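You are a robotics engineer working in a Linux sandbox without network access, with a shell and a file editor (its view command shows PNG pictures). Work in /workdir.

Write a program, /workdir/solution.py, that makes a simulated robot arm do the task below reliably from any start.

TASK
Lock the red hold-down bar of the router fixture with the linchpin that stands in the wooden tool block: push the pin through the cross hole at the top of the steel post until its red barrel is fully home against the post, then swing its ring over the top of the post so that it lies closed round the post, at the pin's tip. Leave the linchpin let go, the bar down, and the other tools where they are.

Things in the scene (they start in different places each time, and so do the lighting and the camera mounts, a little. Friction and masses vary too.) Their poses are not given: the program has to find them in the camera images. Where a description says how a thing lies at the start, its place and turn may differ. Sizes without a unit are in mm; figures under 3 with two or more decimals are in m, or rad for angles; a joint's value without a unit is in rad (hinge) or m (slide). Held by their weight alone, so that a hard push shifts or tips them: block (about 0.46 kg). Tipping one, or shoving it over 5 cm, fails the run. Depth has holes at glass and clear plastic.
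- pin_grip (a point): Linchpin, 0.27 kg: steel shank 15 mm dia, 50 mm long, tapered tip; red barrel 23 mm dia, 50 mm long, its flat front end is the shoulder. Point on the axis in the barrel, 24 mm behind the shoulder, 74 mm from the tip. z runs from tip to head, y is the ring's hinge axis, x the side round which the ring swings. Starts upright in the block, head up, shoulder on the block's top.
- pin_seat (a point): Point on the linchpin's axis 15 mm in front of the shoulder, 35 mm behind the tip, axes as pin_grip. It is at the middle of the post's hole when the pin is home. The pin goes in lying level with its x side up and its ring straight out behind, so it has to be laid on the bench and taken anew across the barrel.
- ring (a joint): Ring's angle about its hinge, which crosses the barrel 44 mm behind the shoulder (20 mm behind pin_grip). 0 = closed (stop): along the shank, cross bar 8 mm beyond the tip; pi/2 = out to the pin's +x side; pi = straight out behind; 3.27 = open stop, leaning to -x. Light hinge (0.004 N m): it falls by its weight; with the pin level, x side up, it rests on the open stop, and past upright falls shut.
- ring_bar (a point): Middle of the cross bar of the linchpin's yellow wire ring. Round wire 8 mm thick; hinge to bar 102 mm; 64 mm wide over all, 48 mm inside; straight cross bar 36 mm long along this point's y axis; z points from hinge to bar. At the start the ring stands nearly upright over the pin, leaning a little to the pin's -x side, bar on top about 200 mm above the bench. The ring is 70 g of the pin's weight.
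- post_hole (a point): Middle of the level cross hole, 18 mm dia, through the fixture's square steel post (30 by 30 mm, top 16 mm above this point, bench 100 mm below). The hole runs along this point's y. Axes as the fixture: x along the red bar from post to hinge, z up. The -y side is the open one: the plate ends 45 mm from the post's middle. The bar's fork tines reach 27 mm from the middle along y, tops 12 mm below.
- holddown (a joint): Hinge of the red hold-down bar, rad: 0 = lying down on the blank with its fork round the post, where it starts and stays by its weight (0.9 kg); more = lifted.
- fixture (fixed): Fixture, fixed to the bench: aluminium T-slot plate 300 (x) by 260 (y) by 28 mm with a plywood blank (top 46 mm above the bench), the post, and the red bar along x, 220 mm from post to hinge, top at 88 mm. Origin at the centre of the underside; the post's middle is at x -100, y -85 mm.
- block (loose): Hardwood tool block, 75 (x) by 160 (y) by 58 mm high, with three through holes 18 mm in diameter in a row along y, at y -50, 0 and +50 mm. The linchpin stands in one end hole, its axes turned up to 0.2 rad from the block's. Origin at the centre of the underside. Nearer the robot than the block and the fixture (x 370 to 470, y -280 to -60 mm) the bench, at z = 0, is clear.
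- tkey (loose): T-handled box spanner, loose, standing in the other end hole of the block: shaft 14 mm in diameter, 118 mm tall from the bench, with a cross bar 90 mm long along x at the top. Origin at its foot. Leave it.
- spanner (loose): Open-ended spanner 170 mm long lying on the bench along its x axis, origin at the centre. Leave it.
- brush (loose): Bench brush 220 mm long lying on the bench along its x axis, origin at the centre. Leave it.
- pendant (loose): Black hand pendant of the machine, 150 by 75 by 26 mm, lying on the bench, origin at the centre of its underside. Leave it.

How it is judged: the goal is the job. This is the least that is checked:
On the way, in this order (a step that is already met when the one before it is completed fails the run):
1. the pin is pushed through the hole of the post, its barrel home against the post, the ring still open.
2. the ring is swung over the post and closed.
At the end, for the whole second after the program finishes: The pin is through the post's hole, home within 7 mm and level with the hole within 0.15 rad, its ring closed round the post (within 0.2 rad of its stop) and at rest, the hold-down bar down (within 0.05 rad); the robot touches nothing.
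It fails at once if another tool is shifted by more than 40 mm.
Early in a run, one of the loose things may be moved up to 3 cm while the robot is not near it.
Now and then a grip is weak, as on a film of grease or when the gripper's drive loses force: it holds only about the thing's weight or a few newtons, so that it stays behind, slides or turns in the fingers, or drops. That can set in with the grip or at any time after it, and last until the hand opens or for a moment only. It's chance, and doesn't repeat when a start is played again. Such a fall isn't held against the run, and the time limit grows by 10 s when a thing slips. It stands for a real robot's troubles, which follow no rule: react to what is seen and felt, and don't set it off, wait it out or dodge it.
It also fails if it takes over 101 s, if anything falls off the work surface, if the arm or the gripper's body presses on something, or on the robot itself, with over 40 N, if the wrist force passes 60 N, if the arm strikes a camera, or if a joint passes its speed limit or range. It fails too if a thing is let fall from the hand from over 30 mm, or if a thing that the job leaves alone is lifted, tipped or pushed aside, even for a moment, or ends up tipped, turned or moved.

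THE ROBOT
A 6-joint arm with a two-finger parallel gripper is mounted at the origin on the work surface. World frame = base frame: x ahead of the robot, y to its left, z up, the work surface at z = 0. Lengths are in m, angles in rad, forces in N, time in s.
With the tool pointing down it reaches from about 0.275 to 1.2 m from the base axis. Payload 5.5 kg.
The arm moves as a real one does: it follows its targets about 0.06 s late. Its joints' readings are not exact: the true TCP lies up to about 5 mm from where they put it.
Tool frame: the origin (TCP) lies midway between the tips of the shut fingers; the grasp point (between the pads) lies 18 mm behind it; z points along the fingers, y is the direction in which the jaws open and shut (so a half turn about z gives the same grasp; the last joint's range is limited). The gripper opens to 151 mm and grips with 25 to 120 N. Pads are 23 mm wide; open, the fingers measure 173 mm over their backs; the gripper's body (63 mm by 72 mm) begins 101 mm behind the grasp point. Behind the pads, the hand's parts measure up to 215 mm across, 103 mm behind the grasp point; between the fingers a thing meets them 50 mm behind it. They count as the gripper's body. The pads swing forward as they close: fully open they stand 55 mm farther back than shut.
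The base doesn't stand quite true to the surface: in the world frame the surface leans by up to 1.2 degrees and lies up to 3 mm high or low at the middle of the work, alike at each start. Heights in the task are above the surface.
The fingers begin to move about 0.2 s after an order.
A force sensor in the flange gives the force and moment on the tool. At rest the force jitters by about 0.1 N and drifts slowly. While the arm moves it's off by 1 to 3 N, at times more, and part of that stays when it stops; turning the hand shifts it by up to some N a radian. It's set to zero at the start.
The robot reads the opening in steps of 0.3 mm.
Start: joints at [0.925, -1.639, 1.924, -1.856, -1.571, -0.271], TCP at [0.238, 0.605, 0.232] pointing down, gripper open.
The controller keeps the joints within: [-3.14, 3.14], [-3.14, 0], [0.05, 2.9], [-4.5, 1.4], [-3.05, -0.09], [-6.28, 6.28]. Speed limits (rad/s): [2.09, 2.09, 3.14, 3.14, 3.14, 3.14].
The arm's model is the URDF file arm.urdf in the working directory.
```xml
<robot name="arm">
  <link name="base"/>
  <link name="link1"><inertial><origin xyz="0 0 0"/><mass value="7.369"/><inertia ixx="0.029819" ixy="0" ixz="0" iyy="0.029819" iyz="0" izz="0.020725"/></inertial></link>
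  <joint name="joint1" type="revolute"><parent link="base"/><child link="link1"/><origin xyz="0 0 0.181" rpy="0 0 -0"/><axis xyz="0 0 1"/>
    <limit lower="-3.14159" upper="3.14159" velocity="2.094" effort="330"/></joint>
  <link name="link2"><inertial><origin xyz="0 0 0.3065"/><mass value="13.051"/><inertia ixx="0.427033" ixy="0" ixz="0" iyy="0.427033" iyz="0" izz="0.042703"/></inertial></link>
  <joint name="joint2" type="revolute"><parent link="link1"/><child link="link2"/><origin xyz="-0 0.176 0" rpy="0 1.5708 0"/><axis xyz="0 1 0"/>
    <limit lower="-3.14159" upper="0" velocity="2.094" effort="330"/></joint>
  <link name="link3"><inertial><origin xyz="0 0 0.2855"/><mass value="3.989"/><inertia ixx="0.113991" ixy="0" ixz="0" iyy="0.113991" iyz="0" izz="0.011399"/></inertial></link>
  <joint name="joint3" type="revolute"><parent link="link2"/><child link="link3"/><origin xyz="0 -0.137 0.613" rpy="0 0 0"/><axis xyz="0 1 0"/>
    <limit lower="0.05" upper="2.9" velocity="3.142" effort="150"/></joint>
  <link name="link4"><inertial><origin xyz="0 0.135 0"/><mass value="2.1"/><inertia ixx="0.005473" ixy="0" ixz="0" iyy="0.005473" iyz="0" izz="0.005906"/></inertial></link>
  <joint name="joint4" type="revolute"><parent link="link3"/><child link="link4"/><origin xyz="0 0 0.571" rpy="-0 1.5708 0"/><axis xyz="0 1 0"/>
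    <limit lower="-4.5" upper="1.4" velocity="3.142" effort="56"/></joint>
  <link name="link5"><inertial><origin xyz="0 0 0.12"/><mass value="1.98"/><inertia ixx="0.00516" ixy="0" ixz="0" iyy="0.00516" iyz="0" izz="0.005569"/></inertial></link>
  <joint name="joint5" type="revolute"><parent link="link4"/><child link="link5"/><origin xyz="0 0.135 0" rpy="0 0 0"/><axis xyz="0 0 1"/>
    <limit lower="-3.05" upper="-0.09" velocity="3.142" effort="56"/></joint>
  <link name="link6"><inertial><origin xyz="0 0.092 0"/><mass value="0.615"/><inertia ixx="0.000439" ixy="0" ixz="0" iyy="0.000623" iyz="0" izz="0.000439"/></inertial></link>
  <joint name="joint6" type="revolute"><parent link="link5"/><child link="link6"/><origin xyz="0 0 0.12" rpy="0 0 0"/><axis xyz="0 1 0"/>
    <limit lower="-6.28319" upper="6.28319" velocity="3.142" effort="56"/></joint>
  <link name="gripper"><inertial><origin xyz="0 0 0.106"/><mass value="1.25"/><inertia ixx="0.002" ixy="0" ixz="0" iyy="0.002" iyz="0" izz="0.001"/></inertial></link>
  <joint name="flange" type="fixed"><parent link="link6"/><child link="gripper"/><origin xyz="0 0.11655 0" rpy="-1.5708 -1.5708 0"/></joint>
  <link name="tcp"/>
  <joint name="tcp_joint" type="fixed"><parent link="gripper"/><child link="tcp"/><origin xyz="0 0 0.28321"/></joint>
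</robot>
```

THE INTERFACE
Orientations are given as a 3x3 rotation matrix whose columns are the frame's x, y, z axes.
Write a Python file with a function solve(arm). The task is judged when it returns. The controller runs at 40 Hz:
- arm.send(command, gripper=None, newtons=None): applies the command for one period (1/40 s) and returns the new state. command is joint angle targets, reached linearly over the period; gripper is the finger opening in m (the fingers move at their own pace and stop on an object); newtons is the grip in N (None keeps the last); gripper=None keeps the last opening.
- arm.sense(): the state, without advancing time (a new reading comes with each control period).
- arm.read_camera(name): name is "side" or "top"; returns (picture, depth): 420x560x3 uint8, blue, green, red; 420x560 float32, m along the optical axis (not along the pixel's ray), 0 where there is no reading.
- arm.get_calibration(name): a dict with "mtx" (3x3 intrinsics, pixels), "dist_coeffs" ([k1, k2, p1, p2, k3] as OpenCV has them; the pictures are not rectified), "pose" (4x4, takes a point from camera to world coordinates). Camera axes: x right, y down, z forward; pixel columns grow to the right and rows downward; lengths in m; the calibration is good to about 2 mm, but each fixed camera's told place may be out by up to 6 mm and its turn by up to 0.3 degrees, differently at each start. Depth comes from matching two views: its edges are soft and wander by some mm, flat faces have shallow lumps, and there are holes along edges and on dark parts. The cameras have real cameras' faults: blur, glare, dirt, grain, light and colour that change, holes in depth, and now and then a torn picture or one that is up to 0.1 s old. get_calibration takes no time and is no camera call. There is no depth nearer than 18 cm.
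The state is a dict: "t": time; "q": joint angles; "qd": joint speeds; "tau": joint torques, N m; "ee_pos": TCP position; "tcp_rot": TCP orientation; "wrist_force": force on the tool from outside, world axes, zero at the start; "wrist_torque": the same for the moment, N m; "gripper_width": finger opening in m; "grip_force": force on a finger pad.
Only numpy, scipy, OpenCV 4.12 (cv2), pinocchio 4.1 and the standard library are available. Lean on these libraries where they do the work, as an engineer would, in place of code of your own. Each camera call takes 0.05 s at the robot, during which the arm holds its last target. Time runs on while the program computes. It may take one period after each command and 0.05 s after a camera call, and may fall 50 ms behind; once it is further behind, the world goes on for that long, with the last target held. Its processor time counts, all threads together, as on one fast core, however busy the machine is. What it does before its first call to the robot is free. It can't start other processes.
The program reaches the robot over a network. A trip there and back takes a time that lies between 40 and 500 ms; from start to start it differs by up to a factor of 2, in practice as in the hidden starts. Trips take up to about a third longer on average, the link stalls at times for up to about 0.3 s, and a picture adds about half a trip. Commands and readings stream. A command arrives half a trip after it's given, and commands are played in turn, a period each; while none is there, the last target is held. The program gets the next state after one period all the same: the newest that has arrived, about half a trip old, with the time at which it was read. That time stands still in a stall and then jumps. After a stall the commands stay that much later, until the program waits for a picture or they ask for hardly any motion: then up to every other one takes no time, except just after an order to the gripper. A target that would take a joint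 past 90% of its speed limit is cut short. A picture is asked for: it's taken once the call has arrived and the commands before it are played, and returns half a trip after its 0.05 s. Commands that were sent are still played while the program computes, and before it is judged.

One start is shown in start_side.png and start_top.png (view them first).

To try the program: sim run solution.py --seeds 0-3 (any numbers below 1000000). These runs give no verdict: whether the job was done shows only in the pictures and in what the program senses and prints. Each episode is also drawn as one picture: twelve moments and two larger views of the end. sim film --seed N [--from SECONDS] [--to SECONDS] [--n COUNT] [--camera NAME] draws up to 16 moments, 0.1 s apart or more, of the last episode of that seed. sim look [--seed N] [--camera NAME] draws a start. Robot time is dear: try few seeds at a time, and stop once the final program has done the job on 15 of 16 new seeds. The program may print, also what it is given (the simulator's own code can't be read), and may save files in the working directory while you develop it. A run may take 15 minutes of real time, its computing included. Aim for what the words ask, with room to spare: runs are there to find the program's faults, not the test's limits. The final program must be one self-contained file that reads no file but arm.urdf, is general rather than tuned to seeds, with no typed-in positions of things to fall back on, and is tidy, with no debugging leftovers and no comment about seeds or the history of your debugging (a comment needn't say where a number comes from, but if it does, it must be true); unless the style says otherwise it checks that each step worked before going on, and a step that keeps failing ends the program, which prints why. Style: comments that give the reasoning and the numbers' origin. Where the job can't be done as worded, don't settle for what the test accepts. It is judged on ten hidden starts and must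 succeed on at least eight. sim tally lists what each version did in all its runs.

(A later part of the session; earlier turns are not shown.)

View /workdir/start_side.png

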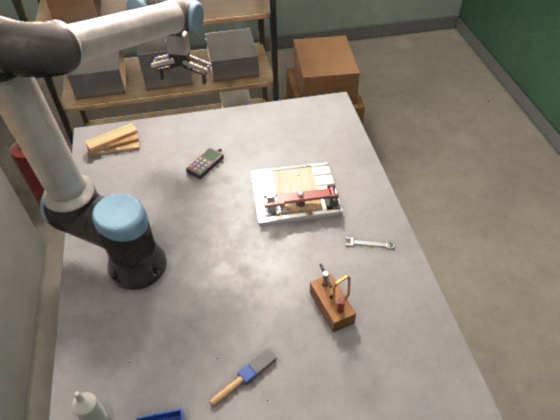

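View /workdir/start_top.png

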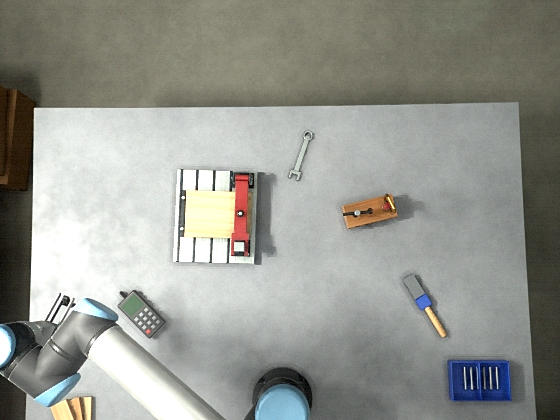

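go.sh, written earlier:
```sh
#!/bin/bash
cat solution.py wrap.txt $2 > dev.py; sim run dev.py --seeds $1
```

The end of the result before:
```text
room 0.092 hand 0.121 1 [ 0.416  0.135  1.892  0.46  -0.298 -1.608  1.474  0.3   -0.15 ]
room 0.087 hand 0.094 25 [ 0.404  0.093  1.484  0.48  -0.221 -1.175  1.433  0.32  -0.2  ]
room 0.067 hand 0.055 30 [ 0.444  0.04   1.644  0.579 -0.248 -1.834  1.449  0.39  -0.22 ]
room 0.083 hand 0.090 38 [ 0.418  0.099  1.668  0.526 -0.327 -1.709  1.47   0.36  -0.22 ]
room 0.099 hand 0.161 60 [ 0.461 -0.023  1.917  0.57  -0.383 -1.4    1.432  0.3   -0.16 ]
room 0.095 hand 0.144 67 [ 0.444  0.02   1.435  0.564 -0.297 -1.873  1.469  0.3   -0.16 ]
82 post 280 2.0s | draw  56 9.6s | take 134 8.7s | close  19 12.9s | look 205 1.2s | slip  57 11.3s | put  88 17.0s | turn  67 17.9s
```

```bash
cd /workdir && cat > dbg.txt <<'E'
_fs=fit_seated
def fit_seated(*a):
    r=_fs(*a);print('seated',r);return r
_fp=Job.find_pin
def fp(s,t):
    r=_fp(s,t);print(r);return r
Job.find_pin=fp
E
./go.sh 105,106,76,56 dbg.txt
```

```text
seed 105: ran (63.34 s, 1.26 s of it while the program computed)
  peaks (forces smoothed over 0.04 s; joint_speed as a share of its limit): {'wrist_N': 22.84, 'joint_speed': 0.74}
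  printed:
    LOG data/r_5719473158.pkl
     10.6 s: post felt, 17 mm from where it was seen
    seated (-0.027857212335751683, 1.4858819092875075, array([-0.085,  0.153]))
    Pin(hinge=array([ 0.546, -0.292,  0.102]), yaw=-1.420123312518645, rise=1.5707963267948966, ring=1.483782235527661)
     24.0 s: pin laid on the bench
    seated (-0.02779128448248957, 1.4860312643806703, array([-0.084,  0.166]))
    Pin(hinge=array([ 0.388, -0.164,  0.011]), yaw=-1.5584071767341965, rise=0.0, ring=-0.07)
     47.1 s: pin home
     55.1 s: ring swung over
    seated (0.004691068649291992, 2.932151962317705, array([0.872, 0.675]))
     62.0 s: done: the pin is home and its ring is shut
seed 106: ran (69.32 s, 1.25 s of it while the program computed)
  peaks (forces smoothed over 0.04 s; joint_speed as a share of its limit): {'wrist_N': 25.21, 'joint_speed': 0.74}
  printed:
    LOG data/r_5719339213.pkl
     14.7 s: post felt, 5 mm from where it was seen
    seated (0.0064114990234375, 2.8592817554848193, array([0.017, 0.069]))
    Pin(hinge=array([ 0.581, -0.122,  0.102]), yaw=-2.105929652397875, rise=1.5707963267948966, ring=1.393121565660839)
     28.3 s: pin laid on the bench
    seated (0.0034207463264465336, 2.762885607280016, array([0.044, 0.059]))
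    Pin(hinge=array([ 0.408, -0.167,  0.011]), yaw=-1.5431308644307897, rise=0.0, ring=-0.07)
     52.7 s: pin home
     60.8 s: ring swung over
    seated (-3.0283927917480468e-05, 3.145333393412181, array([0.938, 0.629]))
     68.0 s: done: the pin is home and its ring is shut
seed 76: ran (69.64 s, 1.32 s of it while the program computed)
  peaks (forces smoothed over 0.04 s; joint_speed as a share of its limit): {'wrist_N': 29.9, 'joint_speed': 0.73}
  printed:
    LOG data/r_5719473700.pkl
     13.7 s: post felt, 7 mm from where it was seen
    seated (-0.051072864114612454, 1.4733564998739195, array([-0.009,  0.161]))
    Pin(hinge=array([ 0.484, -0.286,  0.102]), yaw=-1.369916155799756, rise=1.5707963267948966, ring=1.4707270079747639)
     27.6 s: pin laid on the bench
    seated (0.03859664916992188, 2.5598230302314073, array([-0.033,  0.075]))
    Pin(hinge=array([ 0.289, -0.167,  0.011]), yaw=-1.5596321427706203, rise=0.0, ring=-0.07)
     52.7 s: pin home
     60.7 s: ring swung over
    seated (-0.0003801703453063965, 3.152442439394542, array([0.936, 0.624]))
     68.3 s: done: the pin is home and its ring is shut
seed 56: ran (67.79 s, 1.39 s of it while the program computed)
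  peaks (forces smoothed over 0.04 s; joint_speed as a share of its limit): {'wrist_N': 27.92, 'joint_speed': 0.74}
  printed:
    LOG data/r_5719478679.pkl
     14.6 s: post felt, 10 mm from where it was seen
    seated (0.012246411696076393, 1.7895047033813336, array([0.211, 0.025]))
    Pin(hinge=array([ 0.521, -0.155,  0.102]), yaw=-1.6971566255897244, rise=1.5707963267948966, ring=1.4705159344462484)
     27.6 s: pin laid on the bench
    seated (0.012904929973185063, 1.7964350494232515, array([0.225, 0.02 ]))
    Pin(hinge=array([ 0.368, -0.171,  0.011]), yaw=-1.5467536980357137, rise=0.0, ring=-0.07)
     51.2 s: pin home
     59.2 s: ring swung over
    seated (0.00234393310546875, 2.8715193043129443, array([0.912, 0.683]))
     66.4 s: done: the pin is home and its ring is shut
seed 56 drawn, picture: /workdir/pics/film_151_56.png
seed 76 drawn, picture: /workdir/pics/film_151_76.png
seed 105 drawn, picture: /workdir/pics/film_151_105.png
seed 106 drawn, picture: /workdir/pics/film_151_106.png
4 run
```

```bash
cd /workdir && awk 'length>104{print FNR": "$0}' solution.py; grep -n -i "dbg\|seed" solution.py; sed -n 1,70p solution.py; sed -n '/^class BarOutline/,/^def fit_lying/p' solution.py; sed -n '/def close_ring/,$p' solution.py
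```

```text
330:         contours = cv2.findContours((red > level).astype(np.uint8), cv2.RETR_EXTERNAL, cv2.CHAIN_APPROX_NONE)
342:                 starts += [[*(centre - back * heading(yaw))[:2], yaw] for back in np.arange(0.04, 0.2, 0.015)]
439:     points = [view.camera.at_height([col, row], z) for row, col in sorted(peaks, key=lambda p: -spots[tuple(p)])]
"""Lock the hold-down bar of the router fixture with the linchpin.

1. Find the post in the top view and touch it on three faces. That places the hole to a
   fraction of a millimetre in the arm's own readings, and corrects the cameras.
2. Take the pin by the sides of its ring, draw it out of the block and lay it on the bench.
3. Take it anew across the barrel, check how it sits in the hand, and push it home.
4. Let go, guide the ring over the post between the open jaws, and press the head home again.
Each step is checked by feel or by a look at the pin, and the next step is chosen from what is
found, so a pin that stayed behind, slid or dropped is taken up from where it is.

All poses are in the bench frame: the world frame, tipped and raised to lie in the bench top.
"""
from dataclasses import dataclass, replace

import cv2
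import numpy as np
import pinocchio
from scipy.optimize import minimize
from scipy.spatial.distance import cdist

cv2.setNumThreads(1)

DT = 1 / 40
TIME_LIMIT = 101
UP = np.array([0.0, 0.0, 1.0])
UPRIGHT = np.pi / 2
deg = np.radians

# Linchpin, from the task's description. Lengths along the pin count from the ring's hinge.
SHOULDER, TIP, HEAD = 0.044, 0.094, 0.006
BARREL_MIDDLE = (SHOULDER - HEAD) / 2
BARREL_R, SHANK_R, WIRE_R = 0.0115, 0.0075, 0.004
RING_LENGTH, RING_WIDTH = 0.102, 0.064
OPEN_STOP = 3.27 - np.pi
PIN_WEIGHT = 0.27 * 9.81
# Half the ring's centre line as (sideways, from the hinge); corners measured in the pictures.
RING_HALF = np.array([[0.008, 0.0], [0.028, 0.014], [0.028, 0.091], [0.018, RING_LENGTH]])

# Fixture and block, from the task's description.
POST_HALF, POST_TOP, HOLE_Z, BAR_TOP = 0.015, 0.116, 0.100, 0.088
PLATE = [[-0.05, -0.045], [0.25, -0.045], [0.25, 0.215], [-0.05, 0.215]]    # about the post
RED_BAR = [[-0.03, -0.03], [0.24, -0.03], [0.24, 0.03], [-0.03, 0.03]]      # with a margin
BLOCK_TOP = 0.058
CLEAR_BENCH = np.array([0.42, -0.17])   # middle of the patch of bench described as clear

PAD_HALF = 0.0115                       # half the pads' width
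LINK = 0.080                            # finger link that puts the pads 55 mm back at 151 mm
FLEX = 0.075e-3                         # m/N: the opening reads less under load (measured)
RING_GRIP = 0.062                       # on the ring's straight sides, this far from the hinge
BARREL_GRIP = 0.020                     # pin_grip, in front of the hinge
APPROACH = TIP - SHOULDER + 0.008       # this far short of home the tip is clear of the post
TRAVEL_Z = 0.26                         # fingertips clear the standing ring (about 0.21)
CARRY_Z = 0.16                          # a held pin clears the T-key, a hanging ring the block
INNER_REACH = 0.27
LOOK_FROM = np.array([0.27, 0.33, 0.28])  # hand here: the arm hides the work from neither camera

# The arm as capsules (joint, from, to, radius) in the joints' frames. The lengths follow the URDF
# and the hand's description; the radii are estimates for an arm of this size.
SHOULDER_PARTS = [(1, [0, 0, -0.18], [0, 0, 0.03], 0.085), (2, [0, -0.13, 0], [0, 0.03, 0], 0.078),
                  (2, [0, 0, 0], [0, 0, 0.6], 0.06)]
HAND_PARTS = [(4, [0, -0.02, 0], [0, 0.12, 0], 0.05), (5, [0, 0, -0.03], [0, 0, 0.12], 0.046),
              (6, [0, -0.01, 0], [0, 0.26, 0], 0.046), (6, [0, 0.26, 0], [0, 0.38, 0], 0.035)]


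class StepFailed(Exception):
    """A step did not work; another look and another try may put it right."""


class GiveUp(Exception):
    """The job cannot be finished."""
class BarOutline:
    """The red bar's outline, drawn at height `z` and scored against a view."""

    def __init__(self, view, z):
        self.view = view
        self.grid = bench_grid(np.arange(-0.05, 0.26, 0.002), np.arange(-0.044, 0.045, 0.002), z)
        x, y = self.grid[..., 0], abs(self.grid[..., 1])
        # About the post's middle, measured in top views rectified to the bar's height.
        fork = (x > -0.026) & (x < 0.044) & (y < 0.027) & ~((x < 0.022) & (y < 0.017))
        bar = (x >= 0.044) & (x < 0.230) & (y < 0.020) & (np.hypot(x - 0.105, y) > 0.011)
        self.template = unit(cv2.GaussianBlur((fork | bar).astype(np.float32), (0, 0), 1.0))
        self.inside = fork | bar

    def score(self, pose):
        """Correlation for the fixture at (x, y, yaw)."""
        points = self.grid @ pinocchio.exp3(UP * pose[2]).T + [pose[0], pose[1], 0.0]
        red = self.view.camera.sample(self.view.red, points)
        # Glare pales the paint unevenly, so all that is as red as most of the bar counts the same.
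        return unit(np.minimum(red, max(np.median(red[self.inside]), 0.02))) @ self.template


def find_post(view):
    """Fit the red bar in the top view. The post is at the end that puts the plate on its +y side."""
    outline, cloud, starts = BarOutline(view, BAR_TOP), view.cloud(), []
    red = cv2.GaussianBlur(view.red, (0, 0), 1.0)
    for level in (0.04, 0.08, 0.16):
        contours = cv2.findContours((red > level).astype(np.uint8), cv2.RETR_EXTERNAL, cv2.CHAIN_APPROX_NONE)
        # The whole bar covers about 1100 pixels.
        for contour in (contour for contour in contours[0] if 250 < cv2.contourArea(contour) < 2500):
            dx, dy, cx, cy = cv2.fitLine(contour, cv2.DIST_L2, 0, 0.01, 0.01).ravel()
            centre = view.camera.at_height([cx, cy], BAR_TOP)
            along = view.camera.at_height([cx + dx, cy + dy], BAR_TOP) - centre
            yaw = np.arctan2(along[1], along[0])
            x, y, z = ((cloud - centre) @ pinocchio.exp3(UP * yaw)).T
            left, right = (z[(abs(x) < 0.1) & (abs(y - side) < 0.06)] for side in (0.12, -0.12))
            step = np.median(left) - np.median(right) if min(len(left), len(right)) > 20 else 0.0
            if abs(step) > 0.02:        # the blank stands 46 mm over the bench
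                yaw += np.pi * (step < 0)
                starts += [[*(centre - back * heading(yaw))[:2], yaw] for back in np.arange(0.04, 0.2, 0.015)]
    if starts:
        pose, quality = maximise(outline.score, max(starts, key=outline.score), [0.003, 0.003, 0.02])
        if quality > 0.7:
            return Post(np.array([pose[0], pose[1], HOLE_Z]), wrap(pose[2] + np.pi / 2))
    return None


def align_side(view, post):
    """Shift the side camera so that it shows the red bar where the top camera does."""
    outline = BarOutline(view, BAR_TOP - 0.008)     # from there the bar's flank shows too

    def score(error):
        return outline.score([*(post.hole[:2] + error), post.yaw - np.pi / 2])
    shifts = np.arange(-0.024, 0.025, 0.008)
    start = max(([dx, dy] for dx in shifts for dy in shifts), key=score)
    error, quality = maximise(score, start, [0.003, 0.003])
    if quality > 0.7:       # from that side the bar is at times white with glare
        view.camera.pos, view.camera.doubt = view.camera.pos - [*error, 0.0], 0.007


def fit_standing(top, side, near):
    """Fit the standing pin in both views: (pin, score, the side camera's remaining offset)."""
    start = Pin(np.array([near[0], near[1], BLOCK_TOP + SHOULDER]), 0.0, UPRIGHT, UPRIGHT)
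    above, beside = Patch(top, start.on_ring(0.05), 0.06), Patch(side, start.on_ring(0.03), 0.105)

    def pose(x):
        return Pin(np.array([x[0], x[1], start.hinge[2]]), x[2], UPRIGHT, UPRIGHT - x[3])

    def offset(x):
        return side.camera.rot[:, :2] @ x[4:]

    def side_score(x):
        return beside.score(replace(pose(x), hinge=pose(x).hinge + offset(x)))

    def mistrust(x):
        return 0.5 * (max(0.0, np.hypot(*x[4:]) - side.camera.doubt) / 0.01) ** 2

    def score(x):
        return above.score(pose(x)) + side_score(x) - mistrust(x)

    def slid(x, step):
        """Moved in the top view only: the side camera's offset takes up the difference."""
        return x + np.r_[step, 0, 0, -np.append(step, 0) @ side.camera.rot[:, :2]]

    # The side view shows the whole ring, so it goes first: the barrel, then the ring's turn and lean.
    x = np.array([*start.hinge[:2], start.yaw, 0.0, 0.0, 0.0])
    shifts = np.arange(-0.028, 0.029, 0.004)
    x = max((x + [0, 0, 0, 0, u, v] for u in shifts for v in shifts),
            key=lambda x: beside.match(replace(start, hinge=start.hinge + offset(x)))[0])
    fits = []
    for lean in (-0.1, 0.1):
        guess = max((np.array([*x[:2], yaw, lean, *x[4:]]) for yaw in np.arange(-np.pi, 0, 0.1)),
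                    key=side_score)
        # Try the top view round the start, and round the place that the side view gives.
        agreed = np.linalg.solve(side.camera.rot[:2, :2].T, guess[4:])
        steps = np.arange(-0.009, 0.01, 0.003)
        guess = max((slid(guess, centre + [dx, dy]) for centre in (np.zeros(2), agreed)
                     for dx in steps for dy in steps), key=lambda x: above.score(pose(x)) - mistrust(x))
        fits.append(maximise(score, guess, [0.002, 0.002, 0.1, 0.03, 0.002, 0.002]))
    x, value = max(fits, key=lambda fit: fit[1])
    if x[3] < 0:        # the ring leans to the pin's -x side
        x[2:4] = wrap(x[2] + np.pi), -x[3]
    return pose(x), value / 2, offset(x)


def fit_lying(view, middle):
    def close_ring(self):
        """Guide the ring's cross bar over the post between the open jaws.

        The bar is only caged, not gripped, so errors in the arc cannot pull the pin out. One
        finger lifts it; past upright it leans on the other, which lowers it and slides away.
        """
        robot, jaws = self.robot, 0.026
        self.head_felt = False
        pin = self.post.seated(0.0, 0.0)
        pin.hinge[2] -= 0.002       # the pin sags by its play in the hole
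        twist = robot.nearest_twist(pin.yaw, (-np.pi / 2, np.pi / 2))
        first, last = deg(-18), deg(168)    # from 14 mm under the resting bar to just over the tip

        def pose(ring, sway):
            # The hand leans 45 degrees at first, which keeps it above the block and the T-key.
            rise = np.interp(ring, [first, last], deg([45, 150]))
            normal = backward(pin.yaw, rise + np.pi / 2)        # of the pads
            sway = pinocchio.exp3(normal * np.interp(ring, [first, deg(75)], [sway, 0]))
            rotation = sway @ hand_rotation(pin.yaw, rise, twist)
            off_centre = np.interp(ring, deg([75, 105]), [1, -1]) * (jaws / 2 - WIRE_R)
            depth = np.interp(ring, [first, deg(20), deg(140), last], [0.019, 0.016, 0.016, 0.008])
            bar = replace(pin, ring=ring).on_ring(RING_LENGTH)
            return bar + off_centre * normal + depth * rotation[:, 2], rotation

        def behind(sway, back, up):
            position, rotation = pose(first, sway)
            return position - rotation[:, 2] * back + UP * up, rotation

        # Leaning back can bring the hand near the arm's shoulder. Swaying it outward in the pads'
        # plane changes nothing for the bar, and up to 20 degrees the finger fits inside the ring.
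        for sway in deg([0, 7, 14, 20]):
            if robot.room_to(*behind(sway, 0.055, 0)) > 0.05:
                break
        robot.open_to(jaws, wait=False)
        robot.move(*behind(sway, 0.055, 0.04))
        robot.move(*behind(sway, 0.04, 0))
        robot.move(*pose(first, sway), speed=0.08)
        robot.follow(lambda u: pose(first + u * (last - first), sway), speed=0.08)
        robot.shift(heading(pin.yaw) * 0.025 - UP * 0.002, speed=0.03)
        robot.shift(UP * 0.05 + heading(pin.yaw) * 0.02)
        self.log("ring swung over")
        # Lowering the ring nudges the pin back by up to about 2 mm. Pressing it home takes 5 s.
        if robot.state["t"] < TIME_LIMIT - 10:
            self.press_head(0.003)

    def press_head(self, gap):
        """Press a pin that has crept back home with the shut fingers, and feel whether it is there."""
        robot, ahead = self.robot, heading(self.post.yaw)
        start = self.post.seated(gap, np.pi).on_axis(-(HEAD + PAD_HALF + 0.006)) - UP * 0.008
        robot.open_to(0.0, wait=False)
        twist = robot.nearest_twist(self.post.yaw)
        robot.move(start + UP * 0.07, hand_rotation(self.post.yaw, UPRIGHT, twist))
        robot.move(start, speed=0.1)
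        contact = robot.touch(ahead, gap + 0.012, 0.002, lambda change: -change[:3] @ ahead > 7)
        self.head_felt = contact is not None and abs((contact - start) @ ahead - gap - 0.006) < 0.002
        robot.shift(-ahead * 0.005)

    # ---- the sequence

    def at_hole_height(self, gap, ring):
        """From above, a pin in the hole and one on the bench under it look alike."""
        pin = fit_height(self.top, self.side.look(), self.post.seated(gap, ring))
        return pin.hinge[2] > HOLE_Z - 0.035

    def is_cramped(self, pin):
        """Whether the lying pin leans on something, or leaves the fingers no room by its barrel."""
        grip, finger = pin.on_axis(BARREL_GRIP), heading(pin.yaw + np.pi / 2) * 0.03
        return (self.map.room(pin.hinge, pin.on_axis(TIP)) < 0.004
                or self.map.room(grip - finger, grip + finger) < PAD_HALF + 0.004)

    def advance(self):
        """Look, and do the step that the pin's state calls for. Returns True when all is done."""
        view = self.look_from_above()
        if self.lay_spot is None:
            self.map = BenchMap(view, self.post)
            self.lay_spot = self.map.lay_spot()
        gap, ring, match = fit_seated(view, self.post)
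        shut, home = ring > 2.6, self.head_felt or gap < 0.004
        seen = match.min() > 0.35 and gap < 0.036
        if self.head_felt or seen and (shut or self.at_hole_height(gap, ring)):
            if shut and home:
                return True
            if shut:
                self.press_head(gap)
            elif home or self.push_further(gap):
                self.close_ring()
            return False

        pin = self.find_pin(view)
        if pin.rise == UPRIGHT:
            self.draw_and_lay(pin)
        elif np.hypot(*pin.on_axis(BARREL_GRIP)[:2]) < INNER_REACH:
            raise GiveUp("the pin has fallen too near the robot's base")
        elif pin.hinge[2] > BARREL_R:
            self.take_barrel(pin)
            self.put_back()
        elif pin.ring > UPRIGHT or self.x_up is False:
            self.turn_over(pin)
        elif self.x_up is None and self.is_cramped(pin):
            self.drag_clear(pin)
        else:
            self.take_barrel(pin)
            self.check_in_hand()
            try:
                felt_home = self.insert()
            except StepFailed:
                if self.robot.held:
                    self.put_back()
                raise
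            if felt_home:
                self.log("pin home")
                self.close_ring()
        return False

    def run(self):
        self.survey()
        self.touch_post()
        failures = 0
        for _ in range(10):     # an untroubled run takes three looks
            try:
                if self.advance():
                    self.log("done: the pin is home and its ring is shut")
                    return
            except StepFailed as reason:
                failures += 1
                if failures == 5:
                    raise GiveUp("five steps have failed, the last because %s" % reason)
                if self.robot.held and not self.robot.slipped and self.robot.position()[2] > 0.06:
                    raise GiveUp("%s, and the pin is too high to be let go" % reason)
                self.log("%s; looking again" % reason)
                self.robot.open_to(self.robot.state["gripper_width"] + 0.02)
                if self.x_up:
                    self.x_up = None
        raise GiveUp("the steps bring the job no further")


def solve(arm):
    try:
        Job(arm).run()
    except (GiveUp, StepFailed) as reason:
        print("Stopped:", reason)
```

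```bash
cd /workdir && python3 - <<'E'
s=open('solution.py').read()
def rep(a,b):
    global s
    assert s.count(a)==1,a
    s=s.replace(a,b)
rep('''        contours = cv2.findContours((red > level).astype(np.uint8), cv2.RETR_EXTERNAL, cv2.CHAIN_APPROX_NONE)
        # The whole bar covers about 1100 pixels.
        for contour in (contour for contour in contours[0] if 250 < cv2.contourArea(contour) < 2500):
''','''        mask = (red > level).astype(np.uint8)
        for contour in cv2.findContours(mask, cv2.RETR_EXTERNAL, cv2.CHAIN_APPROX_NONE)[0]:
            if not 250 < cv2.contourArea(contour) < 2500:       # the bar covers about 1100 pixels
                continue
''')
rep("[:2], yaw] for back in np.arange(0.04, 0.2, 0.015)]","[:2], yaw]\n                           for back in np.arange(0.04, 0.2, 0.015)]")
rep('''    points = [view.camera.at_height([col, row], z) for row, col in sorted(peaks, key=lambda p: -spots[tuple(p)])]
''','''    peaks = sorted(peaks, key=lambda peak: -spots[tuple(peak)])
    points = [view.camera.at_height([col, row], z) for row, col in peaks]
''')
rep('''            if shut:
                self.press_head(gap)
''','''            if shut and self.robot.state["t"] > TIME_LIMIT - 10:
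                raise GiveUp("the pin looks %.0f mm short of home, and time has run out" % (gap * 1e3))
            if shut:
                self.press_head(gap)
''')
rep("if self.head_felt or seen and (shut or self.at_hole_height(gap, ring)):","if self.head_felt or (seen and (shut or self.at_hole_height(gap, ring))):")
open('solution.py','w').write(s)
E
md5sum solution.py; sim run solution.py --seeds 120-123 | grep -v "laid\|pin home\|swung\|printed"
```

```text
a7e8dd897ab91a50bc4f3b8d2e3b6d47  solution.py
seed 120: ran (70.04 s, 0.95 s of it while the program computed)
  peaks (forces smoothed over 0.04 s; joint_speed as a share of its limit): {'wrist_N': 27.7, 'joint_speed': 0.74}
     15.4 s: post felt, 12 mm from where it was seen
     68.7 s: done: the pin is home and its ring is shut
seed 121: ran (71.1 s, 0.95 s of it while the program computed)
  peaks (forces smoothed over 0.04 s; joint_speed as a share of its limit): {'wrist_N': 28.38, 'joint_speed': 0.74}
     16.4 s: post felt, 9 mm from where it was seen
     69.7 s: done: the pin is home and its ring is shut
seed 122: ran (68.49 s, 1.02 s of it while the program computed)
  peaks (forces smoothed over 0.04 s; joint_speed as a share of its limit): {'wrist_N': 23.35, 'joint_speed': 0.73}
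     14.8 s: post felt, 9 mm from where it was seen
     67.2 s: done: the pin is home and its ring is shut
seed 123: ran (70.37 s, 1.2 s of it while the program computed)
  peaks (forces smoothed over 0.04 s; joint_speed as a share of its limit): {'wrist_N': 29.64, 'joint_speed': 0.74}
     13.6 s: post felt, 9 mm from where it was seen
     69.0 s: done: the pin is home and its ring is shut
seed 120 drawn, picture: /workdir/pics/film_155_120.png
seed 121 drawn, picture: /workdir/pics/film_155_121.png
seed 122 drawn, picture: /workdir/pics/film_155_122.png
seed 123 drawn, picture: /workdir/pics/film_155_123.png
4 run
```

```bash
cd /workdir && sim run solution.py --seeds 124-127 | grep -v "laid\|pin home\|swung\|printed"
```

```text
seed 124: ran (65.67 s, 1.03 s of it while the program computed)
  peaks (forces smoothed over 0.04 s; joint_speed as a share of its limit): {'wrist_N': 19.38, 'joint_speed': 0.74}
     12.0 s: post felt, 17 mm from where it was seen
     64.3 s: done: the pin is home and its ring is shut
seed 125: ran (69.34 s, 1.03 s of it while the program computed)
  peaks (forces smoothed over 0.04 s; joint_speed as a share of its limit): {'wrist_N': 29.71, 'joint_speed': 0.74}
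     14.6 s: post felt, 5 mm from where it was seen
     68.0 s: done: the pin is home and its ring is shut
seed 126: ran (66.18 s, 0.92 s of it while the program computed)
  peaks (forces smoothed over 0.04 s; joint_speed as a share of its limit): {'wrist_N': 19.9, 'joint_speed': 0.74}
     13.8 s: post felt, 3 mm from where it was seen
     64.8 s: done: the pin is home and its ring is shut
seed 127: ran (65.78 s, 0.92 s of it while the program computed)
  peaks (forces smoothed over 0.04 s; joint_speed as a share of its limit): {'wrist_N': 27.7, 'joint_speed': 0.75}
     12.8 s: post felt, 7 mm from where it was seen
     64.4 s: done: the pin is home and its ring is shut
seed 124 drawn, picture: /workdir/pics/film_159_124.png
seed 125 drawn, picture: /workdir/pics/film_159_125.png
seed 126 drawn, picture: /workdir/pics/film_159_126.png
seed 127 drawn, picture: /workdir/pics/film_159_127.png
4 run
```

```bash
cd /workdir && sim run solution.py --seeds 128-131 | grep -v "laid\|pin home\|swung\|printed"
```

```text
seed 128: ran (68.25 s, 1.08 s of it while the program computed)
  peaks (forces smoothed over 0.04 s; joint_speed as a share of its limit): {'wrist_N': 27.3, 'joint_speed': 0.74}
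     13.8 s: post felt, 1 mm from where it was seen
     66.9 s: done: the pin is home and its ring is shut
seed 129: ran (73.18 s, 1.18 s of it while the program computed)
  peaks (forces smoothed over 0.04 s; joint_speed as a share of its limit): {'wrist_N': 25.82, 'joint_speed': 0.74}
     15.7 s: post felt, 4 mm from where it was seen
     71.8 s: done: the pin is home and its ring is shut
seed 130: ran (67.55 s, 1.07 s of it while the program computed)
  peaks (forces smoothed over 0.04 s; joint_speed as a share of its limit): {'wrist_N': 28.28, 'joint_speed': 0.74}
     13.5 s: post felt, 6 mm from where it was seen
     66.2 s: done: the pin is home and its ring is shut
seed 131: ran (68.62 s, 1.02 s of it while the program computed)
  peaks (forces smoothed over 0.04 s; joint_speed as a share of its limit): {'wrist_N': 25.14, 'joint_speed': 0.74}
     14.2 s: post felt, 4 mm from where it was seen
     67.3 s: done: the pin is home and its ring is shut
seed 128 drawn, picture: /workdir/pics/film_163_128.png
seed 129 drawn, picture: /workdir/pics/film_163_129.png
seed 130 drawn, picture: /workdir/pics/film_163_130.png
seed 131 drawn, picture: /workdir/pics/film_163_131.png
4 run
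```

```bash
cd /workdir && sim run solution.py --seeds 132-135 | grep -v "laid\|pin home\|swung\|printed"; sim tally | tail -6; python3 - <<'E'
import cv2,glob,numpy as np
T=[]
for s in range(120,136):
    im=cv2.imread(sorted(glob.glob(f'pics/film_*_{s}.png'))[-1])
    z=np.hstack([cv2.resize(im[830:1010,130:430],None,fx=1.0,fy=1.0),cv2.resize(im[825:915,820:940],(240,180),interpolation=cv2.INTER_CUBIC)])
    cv2.putText(z,str(s),(4,16),0,.6,(0,255,255),2);T.append(z)
T+=[0*z]*2
cv2.imwrite('z.png',np.vstack([np.hstack(T[i:i+3]) for i in range(0,18,3)]))
E
```

View /workdir/z.png

```text
seed 132: ran (68.43 s, 0.93 s of it while the program computed)
  peaks (forces smoothed over 0.04 s; joint_speed as a share of its limit): {'wrist_N': 27.91, 'joint_speed': 0.74}
     13.9 s: post felt, 9 mm from where it was seen
     67.1 s: done: the pin is home and its ring is shut
seed 133: ran (64.73 s, 0.93 s of it while the program computed)
  peaks (forces smoothed over 0.04 s; joint_speed as a share of its limit): {'wrist_N': 22.75, 'joint_speed': 0.75}
     12.0 s: post felt, 8 mm from where it was seen
     63.4 s: done: the pin is home and its ring is shut
seed 134: ran (71.44 s, 0.98 s of it while the program computed)
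  peaks (forces smoothed over 0.04 s; joint_speed as a share of its limit): {'wrist_N': 23.56, 'joint_speed': 0.74}
     15.4 s: post felt, 9 mm from where it was seen
     70.1 s: done: the pin is home and its ring is shut
seed 135: ran (70.25 s, 0.95 s of it while the program computed)
  peaks (forces smoothed over 0.04 s; joint_speed as a share of its limit): {'wrist_N': 28.11, 'joint_speed': 0.73}
     14.8 s: post felt, 7 mm from where it was seen
     68.9 s: done: the pin is home and its ring is shut
seed 132 drawn, picture: /workdir/pics/film_167_132.png
seed 133 drawn, picture: /workdir/pics/film_167_133.png
seed 134 drawn, picture: /workdir/pics/film_167_134.png
seed 135 drawn, picture: /workdir/pics/film_167_135.png
4 run
version 22, solution.py: 4 runs, on seeds 100-103; peak wrist force 27 N, highest fall 0 mm, largest shift of a thing to be left alone 0 mm
version 23, dev.py: 1 runs, on seeds 103; peak wrist force 28 N, highest fall 0 mm, largest shift of a thing to be left alone 0 mm
version 24, solution.py: 8 runs, on seeds 104-111; peak wrist force 28 N, highest fall 5 mm, largest shift of a thing to be left alone 213 mm
version 25, dev.py: 2 runs, on seeds 105-106; peak wrist force 26 N, highest fall 5 mm, largest shift of a thing to be left alone 210 mm
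version 26, dev.py: 4 runs, on seeds 56,76,105-106; peak wrist force 30 N, highest fall 0 mm, largest shift of a thing to be left alone 0 mm
version 27, solution.py as it stands: 16 runs, on seeds 120-135; peak wrist force 30 N, highest fall 0 mm, largest shift of a thing to be left alone 11 mm
```

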